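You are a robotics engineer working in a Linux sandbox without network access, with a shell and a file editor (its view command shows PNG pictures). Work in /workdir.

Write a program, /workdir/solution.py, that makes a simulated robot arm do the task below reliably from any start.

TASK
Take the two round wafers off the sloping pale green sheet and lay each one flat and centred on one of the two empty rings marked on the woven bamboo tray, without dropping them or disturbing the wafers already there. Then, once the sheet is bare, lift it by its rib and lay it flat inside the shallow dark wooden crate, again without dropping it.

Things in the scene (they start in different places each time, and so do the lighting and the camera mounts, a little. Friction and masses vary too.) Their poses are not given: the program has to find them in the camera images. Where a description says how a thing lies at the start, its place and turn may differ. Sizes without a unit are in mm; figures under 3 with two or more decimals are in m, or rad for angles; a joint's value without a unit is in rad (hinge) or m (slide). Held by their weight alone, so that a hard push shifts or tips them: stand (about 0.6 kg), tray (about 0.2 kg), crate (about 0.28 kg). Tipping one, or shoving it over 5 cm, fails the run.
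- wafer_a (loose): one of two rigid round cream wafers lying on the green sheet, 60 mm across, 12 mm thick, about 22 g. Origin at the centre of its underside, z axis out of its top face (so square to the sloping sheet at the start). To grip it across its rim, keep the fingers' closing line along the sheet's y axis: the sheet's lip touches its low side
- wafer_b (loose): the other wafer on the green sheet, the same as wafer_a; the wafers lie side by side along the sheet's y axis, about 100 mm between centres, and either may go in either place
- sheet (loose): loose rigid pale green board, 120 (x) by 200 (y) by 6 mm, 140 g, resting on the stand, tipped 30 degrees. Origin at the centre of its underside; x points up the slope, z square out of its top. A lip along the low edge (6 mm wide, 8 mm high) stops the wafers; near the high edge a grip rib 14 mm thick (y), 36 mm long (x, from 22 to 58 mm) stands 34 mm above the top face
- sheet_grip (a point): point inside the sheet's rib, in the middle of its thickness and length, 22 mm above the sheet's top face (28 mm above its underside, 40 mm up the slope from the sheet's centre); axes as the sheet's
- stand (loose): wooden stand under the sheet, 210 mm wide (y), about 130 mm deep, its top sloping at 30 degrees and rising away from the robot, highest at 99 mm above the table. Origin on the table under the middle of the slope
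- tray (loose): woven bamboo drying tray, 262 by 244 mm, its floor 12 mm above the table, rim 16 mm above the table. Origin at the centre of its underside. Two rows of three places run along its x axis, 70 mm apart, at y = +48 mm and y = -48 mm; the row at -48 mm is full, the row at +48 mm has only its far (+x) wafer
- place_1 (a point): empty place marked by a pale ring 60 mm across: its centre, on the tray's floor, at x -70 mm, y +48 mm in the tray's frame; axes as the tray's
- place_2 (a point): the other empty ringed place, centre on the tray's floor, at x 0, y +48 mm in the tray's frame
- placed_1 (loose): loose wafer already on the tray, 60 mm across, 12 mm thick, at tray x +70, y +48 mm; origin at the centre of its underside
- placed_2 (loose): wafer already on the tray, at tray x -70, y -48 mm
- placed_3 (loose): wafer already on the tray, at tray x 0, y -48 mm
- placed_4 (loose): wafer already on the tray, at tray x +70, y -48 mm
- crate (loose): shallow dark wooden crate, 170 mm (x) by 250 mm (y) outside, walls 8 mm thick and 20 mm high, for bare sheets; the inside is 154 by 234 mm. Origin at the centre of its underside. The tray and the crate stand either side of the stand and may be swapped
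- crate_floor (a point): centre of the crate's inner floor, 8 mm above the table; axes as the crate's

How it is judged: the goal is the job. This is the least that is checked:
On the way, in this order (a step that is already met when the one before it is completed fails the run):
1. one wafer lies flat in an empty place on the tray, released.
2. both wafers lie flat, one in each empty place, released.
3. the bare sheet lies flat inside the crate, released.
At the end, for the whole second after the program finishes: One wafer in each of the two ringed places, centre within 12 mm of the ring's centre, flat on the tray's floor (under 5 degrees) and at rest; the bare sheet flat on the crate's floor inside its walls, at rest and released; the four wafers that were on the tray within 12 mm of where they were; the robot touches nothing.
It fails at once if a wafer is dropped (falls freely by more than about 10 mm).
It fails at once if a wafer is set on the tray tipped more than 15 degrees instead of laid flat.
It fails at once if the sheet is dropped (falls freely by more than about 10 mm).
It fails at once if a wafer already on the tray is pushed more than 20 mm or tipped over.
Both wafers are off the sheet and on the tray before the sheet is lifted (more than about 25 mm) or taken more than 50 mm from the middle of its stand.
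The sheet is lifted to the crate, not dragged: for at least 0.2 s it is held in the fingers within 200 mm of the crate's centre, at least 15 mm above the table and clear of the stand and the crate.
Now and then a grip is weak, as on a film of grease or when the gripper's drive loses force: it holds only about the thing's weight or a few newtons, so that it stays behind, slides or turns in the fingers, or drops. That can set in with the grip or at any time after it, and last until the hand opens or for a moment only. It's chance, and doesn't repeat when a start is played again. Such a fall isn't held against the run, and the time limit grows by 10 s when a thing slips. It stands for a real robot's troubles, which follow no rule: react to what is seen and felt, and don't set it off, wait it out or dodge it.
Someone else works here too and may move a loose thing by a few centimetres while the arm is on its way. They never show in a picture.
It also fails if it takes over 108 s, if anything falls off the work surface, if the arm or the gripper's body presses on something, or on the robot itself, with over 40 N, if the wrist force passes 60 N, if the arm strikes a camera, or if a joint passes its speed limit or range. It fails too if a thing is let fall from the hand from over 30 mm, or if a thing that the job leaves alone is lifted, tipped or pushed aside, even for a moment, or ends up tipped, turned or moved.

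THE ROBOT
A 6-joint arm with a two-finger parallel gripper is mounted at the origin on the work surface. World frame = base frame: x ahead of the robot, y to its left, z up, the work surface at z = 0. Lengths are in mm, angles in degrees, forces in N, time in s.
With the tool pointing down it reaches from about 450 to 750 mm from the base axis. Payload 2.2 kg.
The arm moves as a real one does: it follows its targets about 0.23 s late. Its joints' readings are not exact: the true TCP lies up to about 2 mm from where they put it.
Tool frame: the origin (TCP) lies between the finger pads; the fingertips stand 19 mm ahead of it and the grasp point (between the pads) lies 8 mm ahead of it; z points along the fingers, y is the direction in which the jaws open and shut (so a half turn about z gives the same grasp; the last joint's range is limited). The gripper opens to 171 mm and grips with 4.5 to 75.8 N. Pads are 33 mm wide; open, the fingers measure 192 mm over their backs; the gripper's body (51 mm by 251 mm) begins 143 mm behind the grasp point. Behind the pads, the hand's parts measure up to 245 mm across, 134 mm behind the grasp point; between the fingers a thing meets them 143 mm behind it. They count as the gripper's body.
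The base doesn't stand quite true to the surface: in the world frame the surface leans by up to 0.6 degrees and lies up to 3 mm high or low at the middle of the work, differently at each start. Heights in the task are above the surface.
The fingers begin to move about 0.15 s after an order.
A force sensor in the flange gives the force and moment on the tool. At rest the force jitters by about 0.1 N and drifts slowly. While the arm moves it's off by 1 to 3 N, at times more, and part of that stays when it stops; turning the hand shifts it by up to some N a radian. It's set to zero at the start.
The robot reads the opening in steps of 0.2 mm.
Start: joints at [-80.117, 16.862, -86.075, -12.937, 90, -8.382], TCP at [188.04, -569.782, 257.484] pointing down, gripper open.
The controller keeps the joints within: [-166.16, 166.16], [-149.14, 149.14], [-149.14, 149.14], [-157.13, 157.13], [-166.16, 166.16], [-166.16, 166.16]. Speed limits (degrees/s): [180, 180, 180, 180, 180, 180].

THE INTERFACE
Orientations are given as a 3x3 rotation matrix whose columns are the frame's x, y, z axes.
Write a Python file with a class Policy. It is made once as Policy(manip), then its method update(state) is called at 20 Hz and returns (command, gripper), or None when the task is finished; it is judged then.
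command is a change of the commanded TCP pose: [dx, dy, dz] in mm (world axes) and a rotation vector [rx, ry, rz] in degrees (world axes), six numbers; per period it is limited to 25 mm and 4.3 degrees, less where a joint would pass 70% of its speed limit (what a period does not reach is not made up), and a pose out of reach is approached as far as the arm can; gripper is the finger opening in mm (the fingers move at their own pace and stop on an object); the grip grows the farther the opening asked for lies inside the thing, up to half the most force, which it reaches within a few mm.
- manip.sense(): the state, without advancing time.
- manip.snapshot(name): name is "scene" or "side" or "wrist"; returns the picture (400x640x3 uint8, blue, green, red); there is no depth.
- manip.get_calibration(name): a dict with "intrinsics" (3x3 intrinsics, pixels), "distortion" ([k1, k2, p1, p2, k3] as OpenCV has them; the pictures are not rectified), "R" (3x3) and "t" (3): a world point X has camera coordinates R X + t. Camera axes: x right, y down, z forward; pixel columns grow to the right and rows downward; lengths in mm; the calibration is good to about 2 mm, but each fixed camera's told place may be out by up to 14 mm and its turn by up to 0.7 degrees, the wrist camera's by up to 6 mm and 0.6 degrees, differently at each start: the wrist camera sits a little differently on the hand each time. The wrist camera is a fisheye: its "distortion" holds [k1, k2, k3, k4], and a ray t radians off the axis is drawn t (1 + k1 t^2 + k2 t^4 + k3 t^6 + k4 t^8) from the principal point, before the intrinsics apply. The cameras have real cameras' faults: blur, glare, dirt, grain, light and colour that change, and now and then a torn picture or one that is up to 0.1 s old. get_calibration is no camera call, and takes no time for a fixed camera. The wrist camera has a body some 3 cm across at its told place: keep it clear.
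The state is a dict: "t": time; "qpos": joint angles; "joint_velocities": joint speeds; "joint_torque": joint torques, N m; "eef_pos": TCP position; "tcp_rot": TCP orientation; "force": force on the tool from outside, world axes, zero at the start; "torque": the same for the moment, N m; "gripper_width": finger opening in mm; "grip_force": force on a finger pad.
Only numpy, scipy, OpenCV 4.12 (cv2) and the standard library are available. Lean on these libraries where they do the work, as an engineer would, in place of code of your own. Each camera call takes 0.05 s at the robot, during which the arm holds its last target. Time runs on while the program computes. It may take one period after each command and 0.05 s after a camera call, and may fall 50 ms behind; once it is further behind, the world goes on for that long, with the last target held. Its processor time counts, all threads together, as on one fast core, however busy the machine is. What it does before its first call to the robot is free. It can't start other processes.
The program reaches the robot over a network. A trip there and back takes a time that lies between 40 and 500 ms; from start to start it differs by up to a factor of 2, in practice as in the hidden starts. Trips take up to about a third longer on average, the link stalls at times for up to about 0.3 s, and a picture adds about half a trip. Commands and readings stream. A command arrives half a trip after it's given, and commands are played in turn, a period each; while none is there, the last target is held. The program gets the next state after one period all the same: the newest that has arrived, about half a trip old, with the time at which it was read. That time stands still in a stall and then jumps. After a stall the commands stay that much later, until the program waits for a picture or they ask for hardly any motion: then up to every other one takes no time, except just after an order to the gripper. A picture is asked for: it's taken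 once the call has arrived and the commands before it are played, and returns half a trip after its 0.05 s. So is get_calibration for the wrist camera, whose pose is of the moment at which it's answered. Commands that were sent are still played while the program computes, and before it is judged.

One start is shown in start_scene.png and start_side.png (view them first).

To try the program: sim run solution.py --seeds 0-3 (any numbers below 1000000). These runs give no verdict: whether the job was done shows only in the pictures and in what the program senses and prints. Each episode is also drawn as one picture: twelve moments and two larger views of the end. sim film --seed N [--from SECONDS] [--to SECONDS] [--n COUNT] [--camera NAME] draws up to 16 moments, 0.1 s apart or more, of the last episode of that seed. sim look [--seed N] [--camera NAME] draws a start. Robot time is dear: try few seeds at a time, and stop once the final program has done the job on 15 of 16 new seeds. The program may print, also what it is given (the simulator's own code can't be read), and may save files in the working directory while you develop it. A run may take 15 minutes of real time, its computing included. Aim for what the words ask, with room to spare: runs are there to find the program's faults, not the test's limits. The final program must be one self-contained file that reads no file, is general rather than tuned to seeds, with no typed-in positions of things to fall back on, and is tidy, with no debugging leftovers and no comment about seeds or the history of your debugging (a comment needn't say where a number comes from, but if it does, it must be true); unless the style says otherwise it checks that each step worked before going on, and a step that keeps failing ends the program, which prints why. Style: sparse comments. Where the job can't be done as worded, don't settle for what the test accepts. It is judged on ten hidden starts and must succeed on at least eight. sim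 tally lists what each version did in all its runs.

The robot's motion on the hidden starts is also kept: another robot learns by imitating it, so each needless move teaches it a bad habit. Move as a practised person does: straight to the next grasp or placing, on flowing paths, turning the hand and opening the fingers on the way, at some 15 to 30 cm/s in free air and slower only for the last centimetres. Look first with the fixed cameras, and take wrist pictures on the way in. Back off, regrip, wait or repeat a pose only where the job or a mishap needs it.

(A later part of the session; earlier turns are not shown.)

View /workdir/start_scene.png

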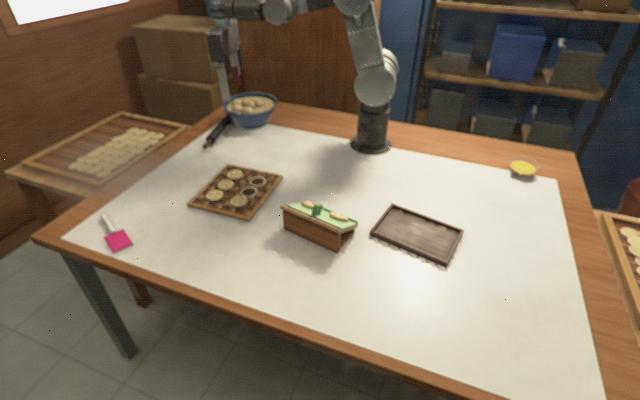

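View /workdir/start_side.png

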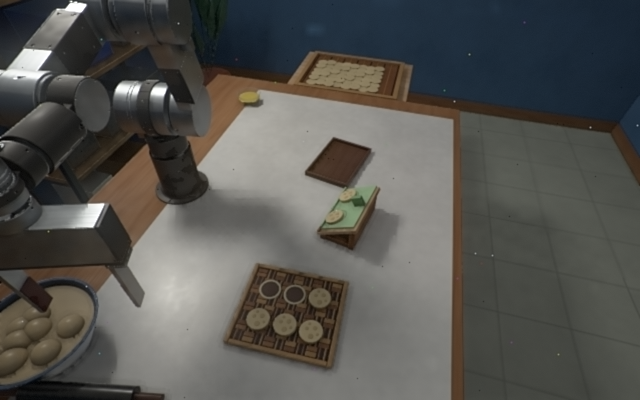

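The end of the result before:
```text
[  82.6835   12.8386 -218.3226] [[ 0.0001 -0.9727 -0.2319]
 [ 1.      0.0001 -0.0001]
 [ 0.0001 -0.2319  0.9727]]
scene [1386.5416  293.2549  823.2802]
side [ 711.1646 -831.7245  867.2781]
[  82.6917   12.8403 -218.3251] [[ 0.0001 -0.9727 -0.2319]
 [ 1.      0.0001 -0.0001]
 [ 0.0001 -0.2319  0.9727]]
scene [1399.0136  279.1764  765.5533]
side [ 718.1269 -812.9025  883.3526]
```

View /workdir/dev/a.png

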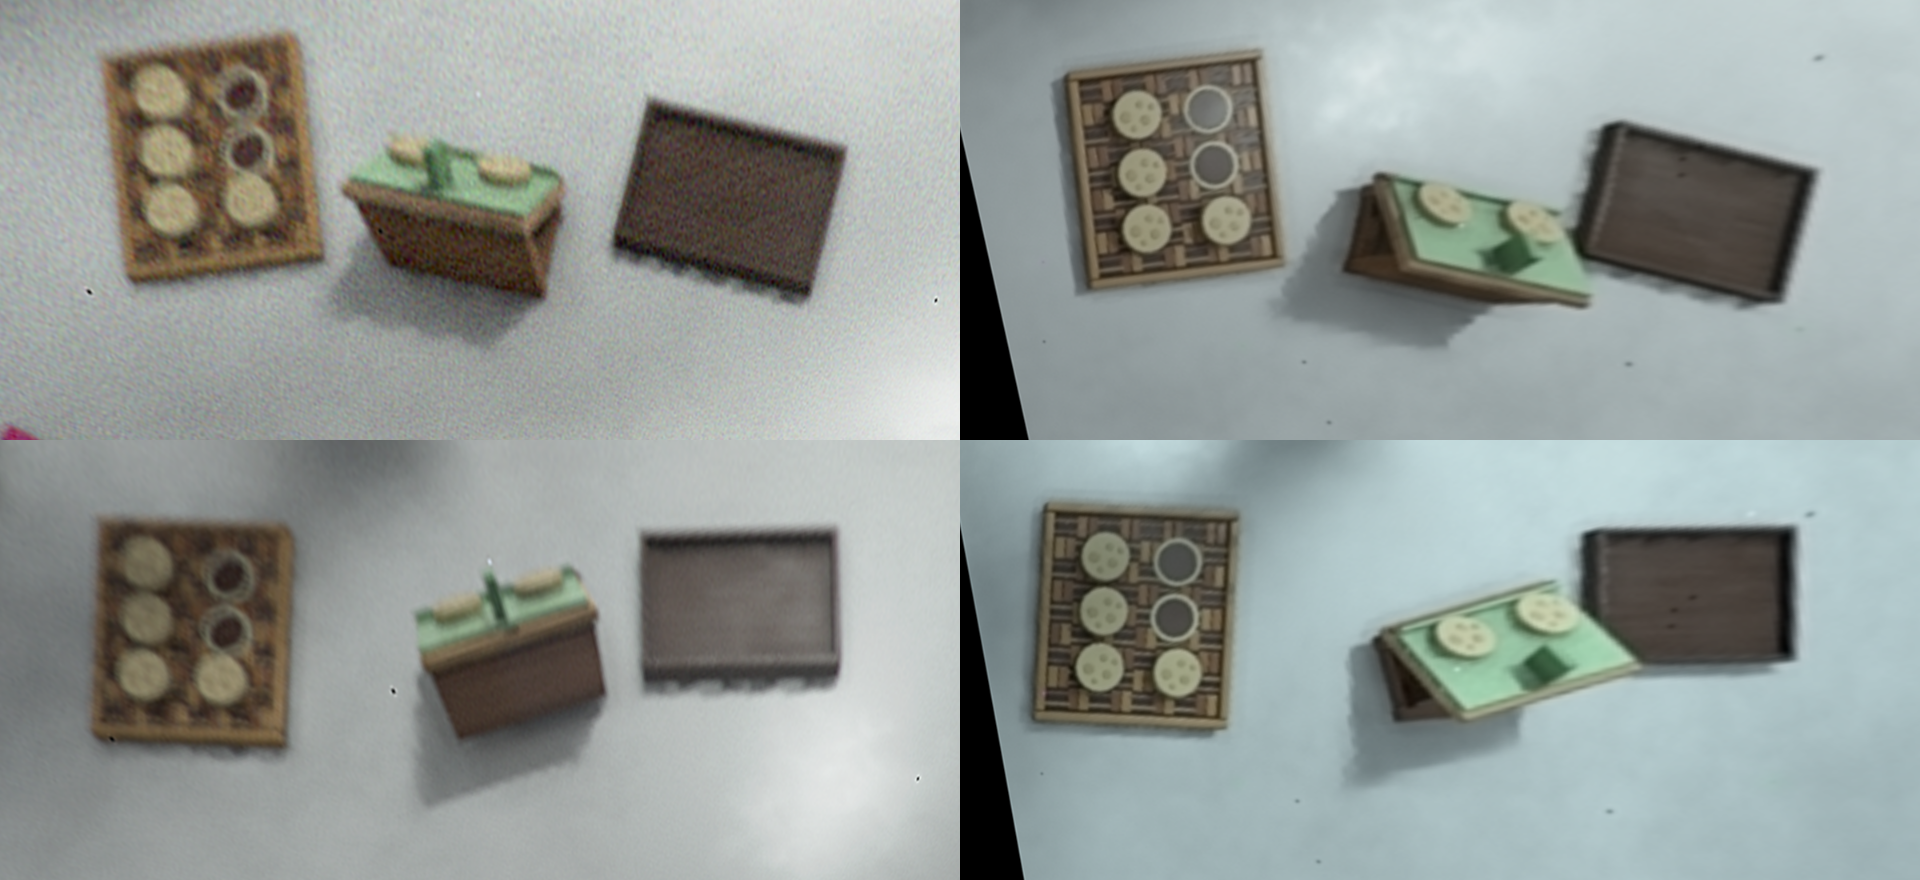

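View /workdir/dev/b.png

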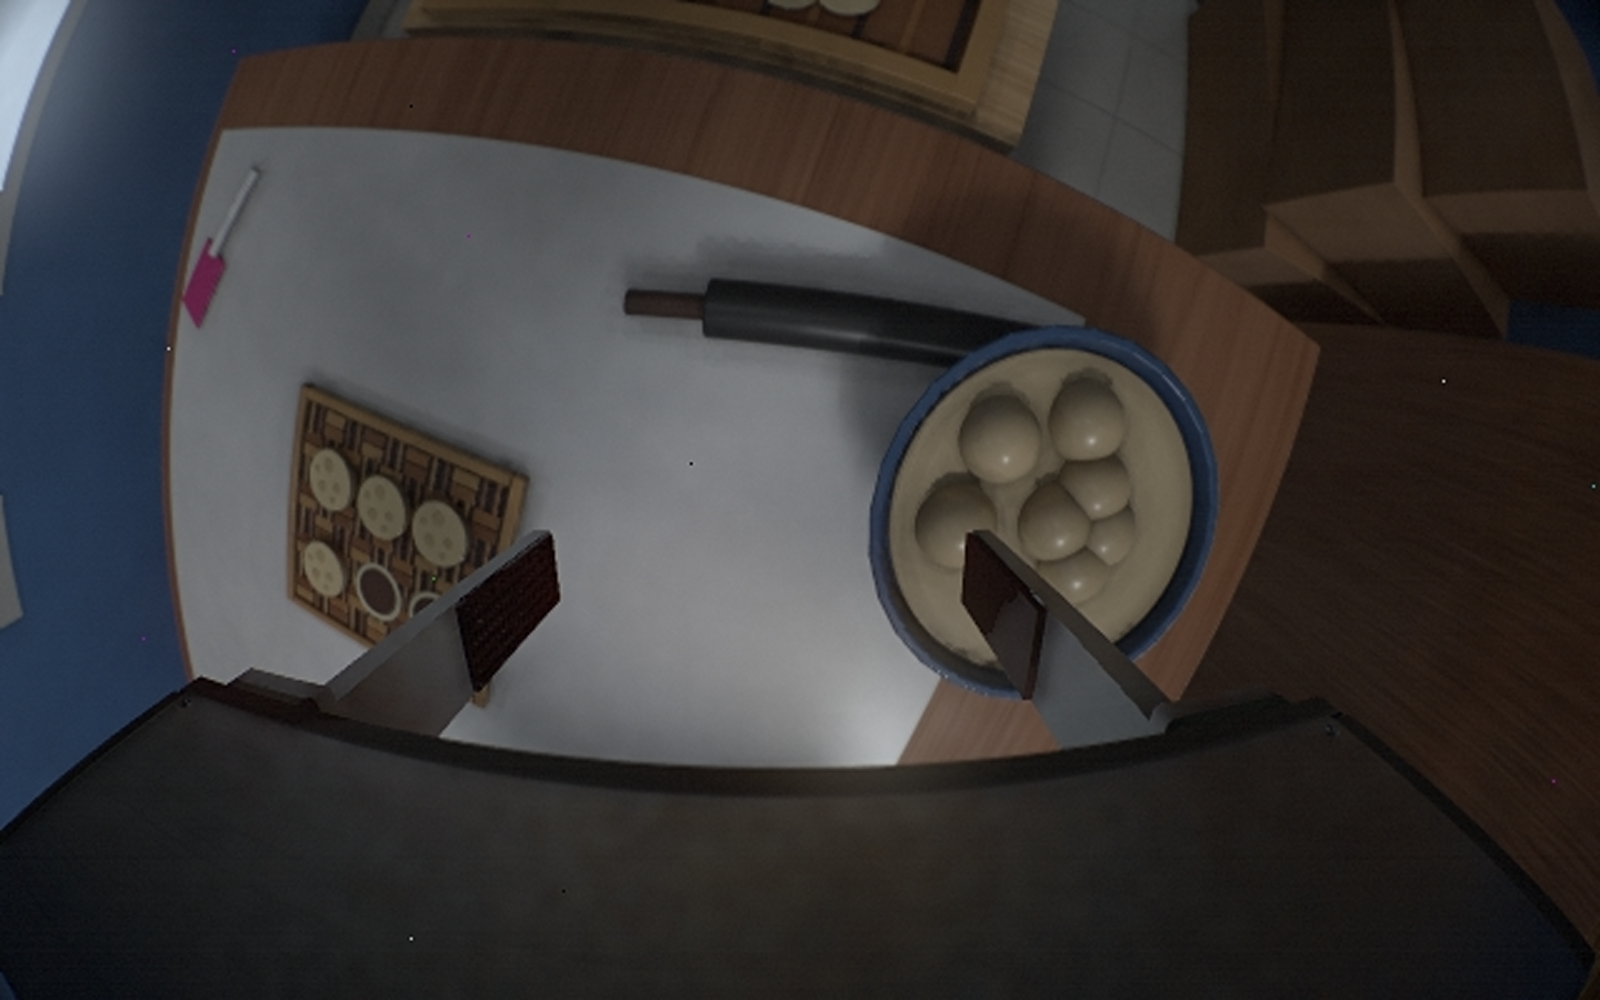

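```bash
cd /workdir; cat > dev/probe1.py <<'E'
import numpy as np, pickle, time, cv2
from scipy.spatial.transform import Rotation as Rot
def tool(yaw,tilt): return Rot.from_euler('z',yaw,degrees=True).as_matrix()@Rot.from_euler('y',-tilt,degrees=True).as_matrix()@np.diag([1.,-1,-1])
class Policy:
    def __init__(s, m):
        s.m=m; s.log=[]; s.pics=[]
        st=m.sense(); s.p=st['eef_pos'].copy(); s.R=st['tcp_rot'].copy(); s.g=171; s.gen=s.run()
    def snap(s,n):
        a=s.m.sense(); im=s.m.snapshot(n); b=s.m.sense(); c=s.m.get_calibration(n) if n!='wrist' else None
        s.pics.append(dict(n=n,im=im,a=a,b=b,c=c)); print(n,a['t'],b['t'],np.round(b['eef_pos']-s.p,2),np.round(Rot.from_matrix(b['tcp_rot']@s.R.T).as_rotvec(degrees=True),2),np.round(b['qpos']))
    def move(s,p,R,T,wait=10):
        p0,R0=s.p.copy(),s.R.copy(); rv=Rot.from_matrix(R@R0.T).as_rotvec(); n=int(T*20)
        for i in range(1,n+1):
            u=i/n; u=u**3*(10-15*u+6*u*u)
            q=p0+u*(np.array(p)-p0); Q=Rot.from_rotvec(u*rv).as_matrix()@R0
            c=np.r_[q-s.p,Rot.from_matrix(Q@s.R.T).as_rotvec(degrees=True)]; s.p,s.R=q,Q
            yield c
        for i in range(wait): yield np.zeros(6)
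    def run(s):
        s.snap('scene');s.snap('side');s.snap('wrist')
        for i in range(10): yield np.zeros(6)
        s.snap('wrist')
        s.g=80
        yield from s.move([560,-270,200],tool(0,0),2.2); s.snap('wrist')
        yield from s.move([590,-10,190],tool(-10,30),2.0,0); s.snap('wrist'); s.snap('wrist'); s.snap('wrist'); s.snap('side')
        yield from s.move([610,-30,165],tool(-10,30),1.0); s.snap('wrist')
        s.g=30
        yield from s.move([620,120,200],tool(0,10),1.5); s.snap('wrist')
        yield from s.move([620,290,110],tool(-10,0),1.5); s.snap('wrist')
        pickle.dump(dict(log=s.log,pics=s.pics),open('data/p1.pkl','wb'))
    def update(s, st):
        c=next(s.gen,None)
        if c is None: return None
        s.log.append((st,s.p.copy(),s.R.copy(),s.g))
        return c,s.g
E
sim run dev/probe1.py --seeds 0
mkdir -p looks; for s in $(seq 0 39); do for c in wrist scene side; do f=$(sim look --seed $s --camera $c | awk '{print $2}'); mv $f looks/${c}_$s.png; done; done; ls looks | wc -l
```

```text
seed 0: ran (15.19 s, 0.09 s of it while the program computed)
  peaks (forces smoothed over 0.04 s; joint_speed as a share of its limit): {'wrist_N': 1.08, 'joint_speed': 0.4}
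  printed:
    scene 0.0 0.1667 [-0.    0.01 -0.  ] [ 0.  0. -0.] [-80.  17. -87. -13.  90.  -8.]
    side 0.1667 0.4333 [0.03 0.01 0.  ] [-0. -0.  0.] [-80.  17. -87. -13.  90.  -8.]
    wrist 0.4333 0.6667 [0.01 0.01 0.01] [-0.  0. -0.] [-80.  17. -87. -13.  90.  -8.]
    wrist 1.1583 1.4417 [0.03 0.02 0.  ] [ 0. -0. -0.] [-80.  17. -87. -13.  90.  -8.]
    wrist 4.15 4.4167 [ 0.84 -5.44  6.39] [-0.13 -0.9  -0.02] [-34.  23. -88. -23.  90. -34.]
    wrist 6.4167 6.6833 [ 1.92 -7.04  8.49] [-0.28 -0.84  0.08] [ -10.   25. -133.  -98.   90.   -0.]
    wrist 6.6833 6.9333 [ 1.35 -5.76  7.22] [-0.28 -0.92 -0.07] [ -10.   25. -133.  -99.   90.    0.]
    wrist 6.9333 7.1917 [ 1.07 -5.43  6.57] [-0.27 -0.88 -0.07] [ -10.   25. -133.  -99.   90.    0.]
    side 7.1917 7.4083 [ 1.   -5.34  6.4 ] [-0.27 -0.87 -0.07] [ -10.   25. -133.  -99.   90.    0.]
    wrist 8.9167 9.1917 [ 0.95 -5.23  6.44] [-0.27 -0.87 -0.06] [ -12.   32. -129. -102.   91.   -2.]
    wrist 11.2 11.4833 [ 0.78 -5.46  6.08] [-0.14 -0.87 -0.03] [   3.   21. -103.  -44.   89.    3.]
    wrist 13.4833 13.7333 [ 1.01 -5.48  6.44] [-0.29 -0.86 -0.01] [ 17.  41. -80. -31.  89.  28.]
seed 0 drawn, picture: /workdir/pics/film_3_0.png
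1 run
120
```

```bash
cd /workdir; cat > dev/v1.py <<'E'
import pickle,cv2,numpy as np
np.set_printoptions(precision=2,suppress=True,linewidth=200)
d=pickle.load(open('data/p1.pkl','rb'))
for st,p,R,g in d['log'][8:130:2]: print('%.3f'%st['t'],p+[0.95,-5.28,6.3],st['eef_pos'],st['force'],round(st['gripper_width'],1),g)
w=[p['im'] for p in d['pics'] if p['n']=='wrist']
cv2.imwrite('dev/a.png',cv2.resize(np.vstack([np.hstack([w[2],w[3]]),np.hstack([w[7],w[8]])]),None,fx=1.5,fy=1.5,interpolation=cv2.INTER_CUBIC))
cv2.imwrite('dev/b.png',cv2.resize(w[6][60:330,140:500],None,fx=4,fy=4,interpolation=cv2.INTER_CUBIC))
E
python3 dev/v1.py; python3 -c "import matplotlib"
```

View /workdir/dev/a.png

View /workdir/dev/b.png

View /workdir/pics/film_3_0.png

```text
1.067 [ 188.04 -569.78  257.48] [ 187.1  -564.49  251.19] [-0.07 -0.37 -0.02] 171.0 171
1.158 [ 188.08 -569.75  257.47] [ 187.13 -564.49  251.2 ] [-0.07 -0.6  -0.17] 171.0 80
1.542 [ 189.11 -568.94  257.33] [ 187.11 -564.49  251.18] [ 0.1  -0.43 -0.1 ] 171.0 80
1.633 [ 192.62 -566.16  256.85] [ 187.11 -564.49  251.19] [-0.08 -0.52  0.07] 171.0 80
1.725 [ 199.7  -560.57  255.88] [ 187.1  -564.5   251.19] [-0.04 -0.29 -0.14] 171.0 80
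1.842 [ 210.96 -551.68  254.33] [ 187.14 -564.47  251.32] [-0.33 -0.36 -0.34] 163.1 80
1.950 [ 226.64 -539.3   252.18] [ 188.95 -565.08  253.15] [ 0.19  0.52 -1.14] 150.0 80
2.042 [ 246.63 -523.51  249.44] [ 192.77 -564.45  255.41] [-0.6  -0.08 -0.32] 138.4 80
2.142 [ 270.54 -504.63  246.16] [ 199.79 -559.4   254.87] [-1.54  0.49 -0.57] 125.6 80
2.242 [ 297.73 -483.15  242.42] [ 209.98 -551.73  253.7 ] [-1.4  -1.01  0.09] 113.1 80
2.325 [ 327.41 -459.72  238.35] [ 221.95 -542.94  252.55] [-1.66  0.07  0.11] 102.5 80
2.442 [ 358.63 -435.06  234.07] [ 243.43 -526.47  249.95] [-1.93  0.58 -1.44] 87.6 80
2.550 [ 390.36 -410.    229.71] [ 268.08 -507.42  246.79] [-2.25 -0.54 -0.22] 80.9 80
2.650 [ 421.58 -385.35  225.43] [ 294.32 -487.14  243.42] [-2.45 -0.51 -0.41] 80.1 80
2.750 [ 451.26 -361.91  221.35] [ 323.06 -464.79  239.64] [-2.14  0.74 -1.51] 80.1 80
2.850 [ 478.45 -340.43  217.62] [ 353.3  -440.97  235.7 ] [-2.88 -1.73  0.12] 80.1 80
2.950 [ 502.36 -321.55  214.34] [ 384.54 -416.88  232.5 ] [-2.96 -0.31  0.94] 80.1 80
3.042 [ 522.35 -305.77  211.6 ] [ 412.23 -394.13  227.9 ] [-4.11 -0.12  1.27] 80.1 80
3.150 [ 538.03 -293.38  209.45] [ 443.71 -368.45  222.82] [-3.62 -0.23 -1.04] 80.1 80
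3.242 [ 549.29 -284.49  207.9 ] [ 468.69 -348.55  219.46] [-3.72 -1.58  0.22] 80.1 80
3.342 [ 556.37 -278.9   206.93] [ 492.93 -328.82  215.83] [-4.48 -2.37 -1.06] 80.1 80
3.450 [ 559.89 -276.12  206.45] [ 515.13 -310.62  212.42] [-5.2  -1.21  1.02] 80.1 80
3.550 [ 560.91 -275.31  206.31] [ 531.48 -297.19  209.91] [-4.67 -2.23 -1.56] 80.1 80
3.650 [ 560.95 -275.28  206.3 ] [ 543.9  -287.59  208.31] [-5.54 -1.23 -1.11] 80.1 80
3.742 [ 560.95 -275.28  206.3 ] [ 551.71 -282.22  207.61] [-5.59 -2.01 -0.64] 80.1 80
3.850 [ 560.95 -275.28  206.3 ] [ 556.75 -278.4   206.78] [-5.35 -2.53 -0.08] 80.1 80
3.933 [ 560.95 -275.28  206.3 ] [ 558.67 -277.05  206.55] [-6.24 -1.76 -0.88] 80.1 80
4.042 [ 560.95 -275.28  206.3 ] [ 559.88 -276.29  206.59] [-5.89 -1.8  -0.14] 80.1 80
4.150 [ 560.95 -275.24  206.3 ] [ 560.4  -275.92  206.55] [-5.88 -1.88 -0.3 ] 80.1 80
4.517 [ 561.06 -274.3   206.26] [ 560.89 -275.37  206.35] [-5.76 -2.33 -0.79] 80.1 80
4.617 [ 561.43 -271.11  206.14] [ 560.92 -275.31  206.32] [-5.86 -2.52 -0.76] 80.1 80
4.700 [ 562.17 -264.75  205.89] [ 560.94 -275.28  206.31] [-5.87 -2.22 -0.59] 80.1 80
4.817 [ 563.32 -254.76  205.51] [ 561.04 -275.13  206.31] [-5.74 -2.55 -0.67] 80.1 80
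4.908 [ 564.9  -241.06  204.98] [ 561.13 -274.13  205.81] [-5.31 -3.01 -0.74] 80.1 80
5.017 [ 566.88 -223.88  204.32] [ 561.54 -270.25  205.52] [-5.43 -3.33 -0.82] 80.1 80
5.117 [ 569.21 -203.73  203.55] [ 562.51 -263.93  205.78] [-6.22 -3.33 -0.77] 80.1 80
5.217 [ 571.79 -181.3   202.69] [ 563.83 -254.39  205.7 ] [-4.44 -4.02 -0.03] 80.1 80
5.300 [ 574.55 -157.45  201.77] [ 565.29 -243.84  205.46] [-4.27 -3.18 -1.52] 80.1 80
5.417 [ 577.35 -133.11  200.83] [ 567.9  -225.17  205.06] [-6.09 -2.69 -1.95] 80.1 80
5.517 [ 580.11 -109.26  199.91] [ 570.57 -205.99  204.58] [-6.03 -4.14  0.46] 80.1 80
5.608 [582.69 -86.83 199.05] [ 573.25 -186.37  204.01] [-5.14 -2.22 -0.84] 80.1 80
5.717 [585.02 -66.68 198.28] [ 576.56 -161.5   203.2 ] [-4.28 -3.84 -0.46] 80.1 80
5.817 [587.   -49.5  197.62] [ 579.55 -137.83  202.39] [-4.77 -3.16 -1.36] 80.1 80
5.917 [588.58 -35.8  197.09] [ 582.82 -114.18  202.6 ] [-4.04 -3.09 -0.88] 80.1 80
6.008 [589.73 -25.81 196.71] [585.09 -93.82 201.84] [-4.53 -1.06 -1.6 ] 80.1 80
6.108 [590.47 -19.45 196.46] [587.23 -73.39 200.98] [-4.54 -1.46 -1.78] 80.1 80
6.208 [590.84 -16.26 196.34] [588.99 -55.67 200.33] [-5.13 -2.49 -2.09] 80.1 80
6.308 [590.95 -15.32 196.3 ] [590.34 -41.17 199.85] [-5.47 -1.95 -2.36] 80.1 80
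6.417 [590.97 -15.3  196.27] [591.37 -29.45 199.5 ] [-5.76 -1.37 -3.02] 80.1 80
7.525 [591.48 -15.81 195.63] [590.98 -15.29 196.36] [-3.98 -1.73 -2.59] 80.1 80
7.625 [593.02 -17.35 193.71] [590.96 -15.3  196.33] [-3.98 -1.61 -2.8 ] 80.1 80
7.725 [595.65 -19.98 190.42] [590.96 -15.27 196.31] [-4.03 -1.72 -2.56] 80.1 80
7.808 [599.09 -23.42 186.13] [590.98 -15.28 196.17] [-3.68 -1.61 -2.56] 80.1 80
7.925 [602.81 -27.14 181.47] [591.18 -15.57 194.81] [-4.03 -1.09 -2.38] 80.1 80
8.025 [606.25 -30.58 177.18] [592.98 -17.13 193.31] [-4.35 -1.21 -2.25] 80.1 80
8.125 [608.88 -33.21 173.89] [595.57 -19.71 190.39] [-4.81 -1.12 -1.74] 80.1 80
8.225 [610.42 -34.75 171.97] [598.66 -22.97 186.33] [-5.04 -1.24 -1.39] 80.1 80
8.325 [610.93 -35.26 171.33] [602.   -26.47 181.88] [-4.34 -2.98 -1.34] 80.1 80
8.425 [610.95 -35.28 171.3 ] [605.15 -29.72 177.79] [-4.35 -1.89 -2.03] 80.1 80
8.517 [610.95 -35.28 171.3 ] [607.48 -32.11 174.83] [-4.31 -1.49 -2.46] 80.1 80
8.600 [610.95 -35.28 171.3 ] [608.99 -33.57 173.04] [-3.96 -2.18 -2.92] 80.1 80
Traceback (most recent call last):
  File "<string>", line 1, in <module>
    import matplotlib
ModuleNotFoundError: No module named 'matplotlib'
```

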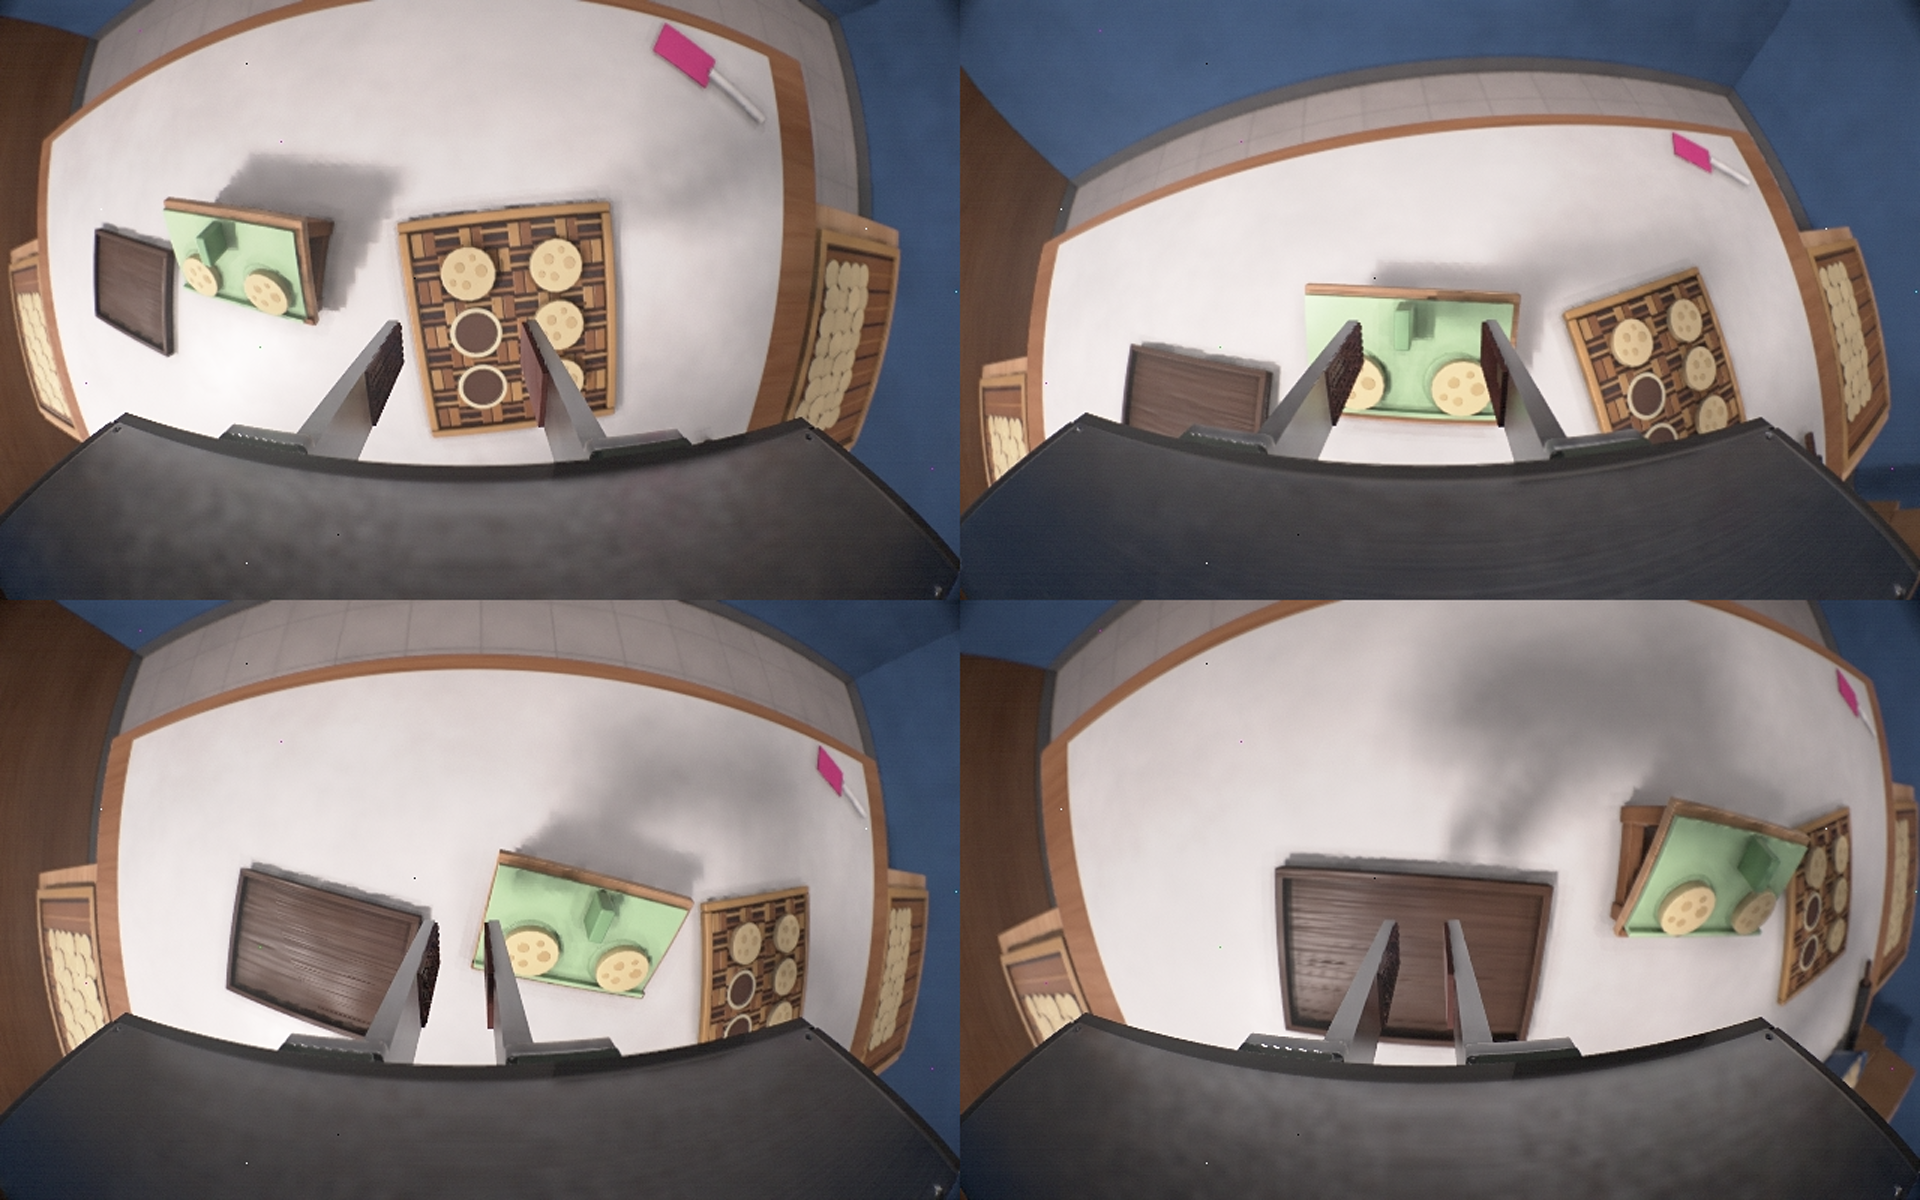

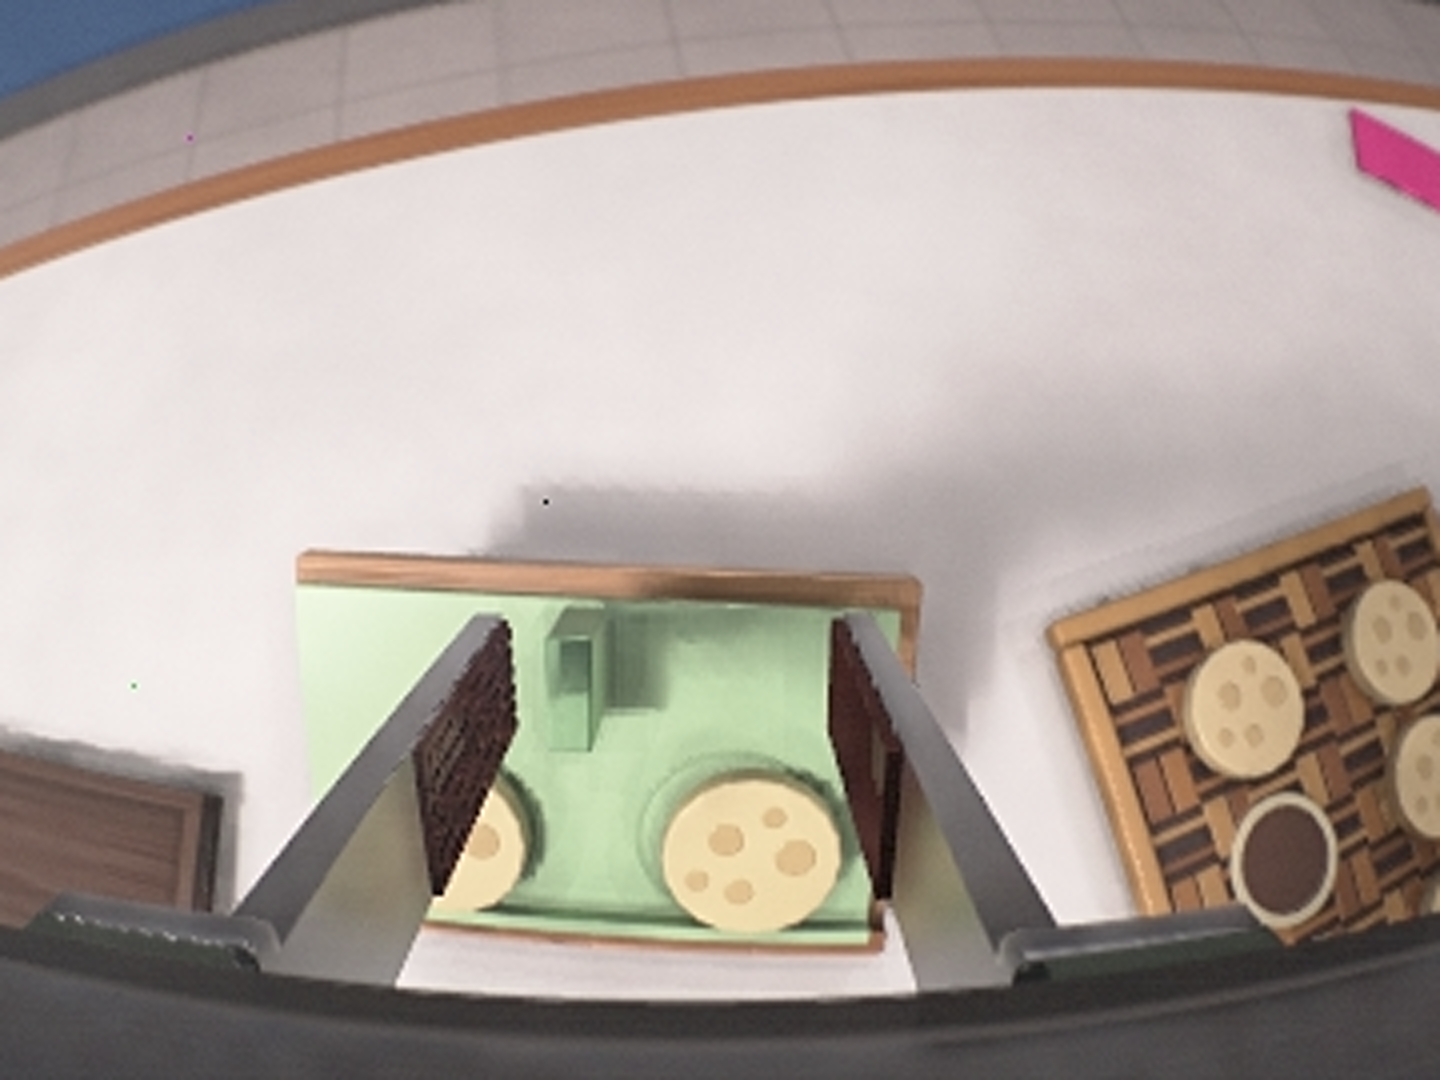

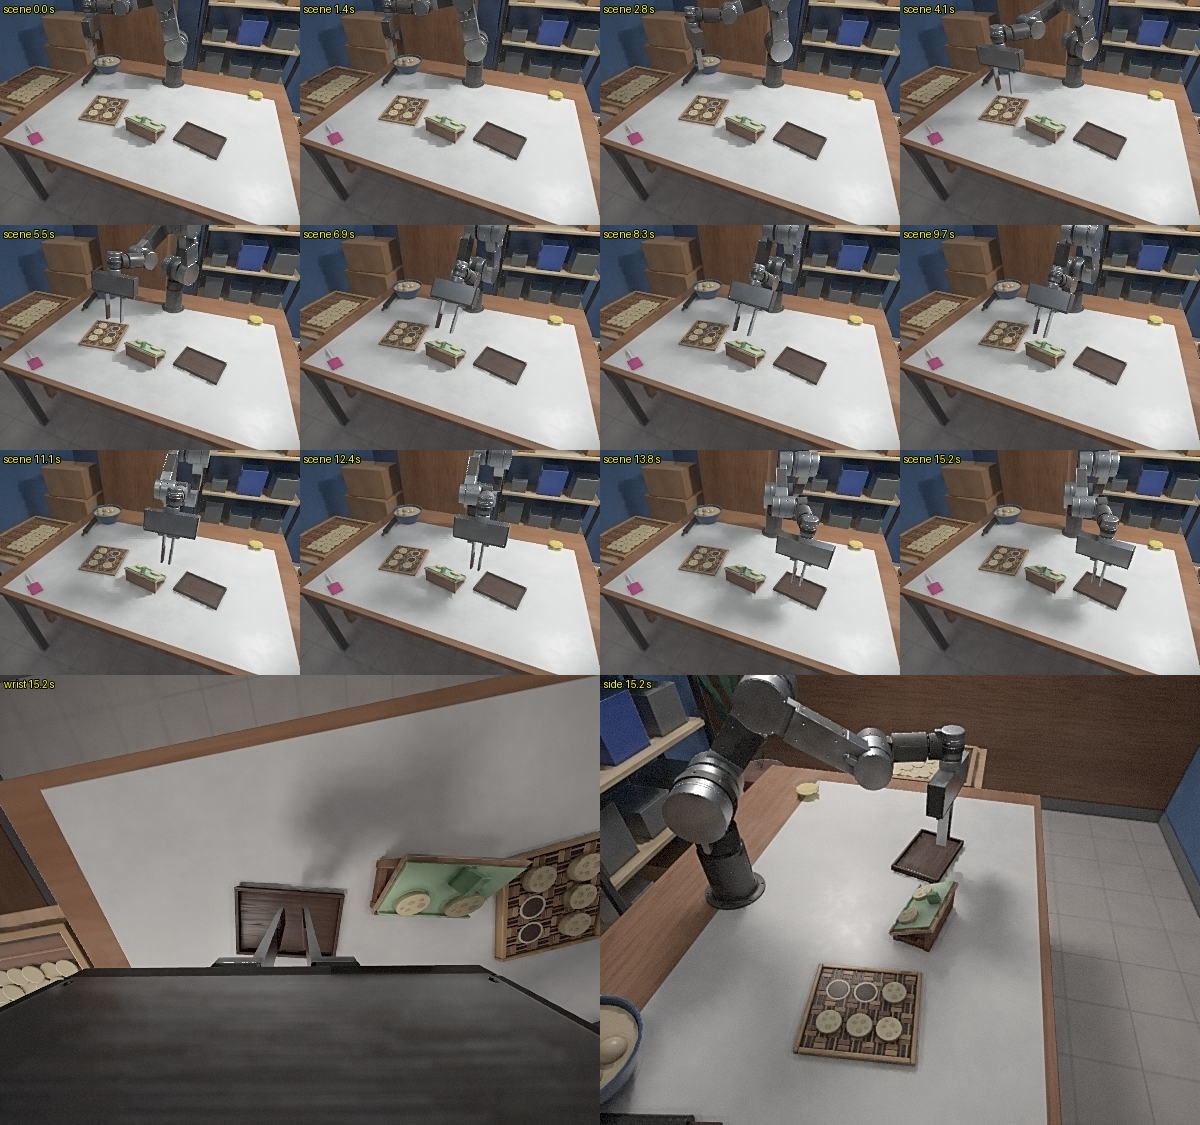

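```bash
cd /workdir; cat > dev/hand0.py <<'E'
import pickle,cv2,numpy as np,glob
d=pickle.load(open(sorted(glob.glob('data/p0_*'))[0],'rb')); c=d['wrist_cal']; st=d['state']
K,D=c['intrinsics'],c['distortion']
Rc=c['R']@st['tcp_rot']; tc=c['R']@st['eef_pos']+c['t']
def proj(P): return cv2.fisheye.projectPoints((np.array(P,float)@Rc.T+tc)[None],np.zeros(3),np.zeros(3),K,D)[0][0]
ims=np.array([cv2.imread(f'looks/wrist_{s}.png') for s in range(40)]).astype('f4')
def draw(im,w,S=3):
    im=cv2.resize(im[170:360,20:620],None,fx=S,fy=S,interpolation=cv2.INTER_CUBIC)
    im=(255*(np.clip(im,0,255)/255.)**.6).astype('u1')
    L=[((25.5,-125.5,-135),(25.5,125.5,-135))]
    for s in(-1,1):
        L+=[((25.5,s*125.5,-135),(25.5,s*125.5,-180)),((16.5,s*(w/2+10.5),19),(16.5,s*(w/2+10.5),-120)),((16.5,s*w/2,19),(16.5,s*w/2,-40)),((-16.5,s*w/2,19),(-16.5,s*w/2,-40)),((-16.5,s*w/2,19),(16.5,s*w/2,19))]
    for a,b in L:
        for u in proj(np.linspace(a,b,20)): cv2.circle(im,tuple(np.round((u-[20,170]+.5)*S-.5).astype(int)),1,(0,255,0),-1)
    return im
p=pickle.load(open('data/p1.pkl','rb')); w=[q['im'] for q in p['pics'] if q['n']=='wrist']
cv2.imwrite('dev/a.png',np.vstack([draw(ims.mean(0),171.2),draw(w[2],80.1),draw(ims[7],171.2)]))
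cv2.imwrite('dev/b.png',np.vstack([np.hstack([i[120:340,40:600] for i in ims[k:k+3]]) for k in range(0,18,3)]))
E
python3 dev/hand0.py
```

View /workdir/dev/a.png

View /workdir/dev/b.png

```text
[ WARN:0@4.725] global loadsave.cpp:1063 imwrite_ Unsupported depth image for selected encoder is fallbacked to CV_8U.
```

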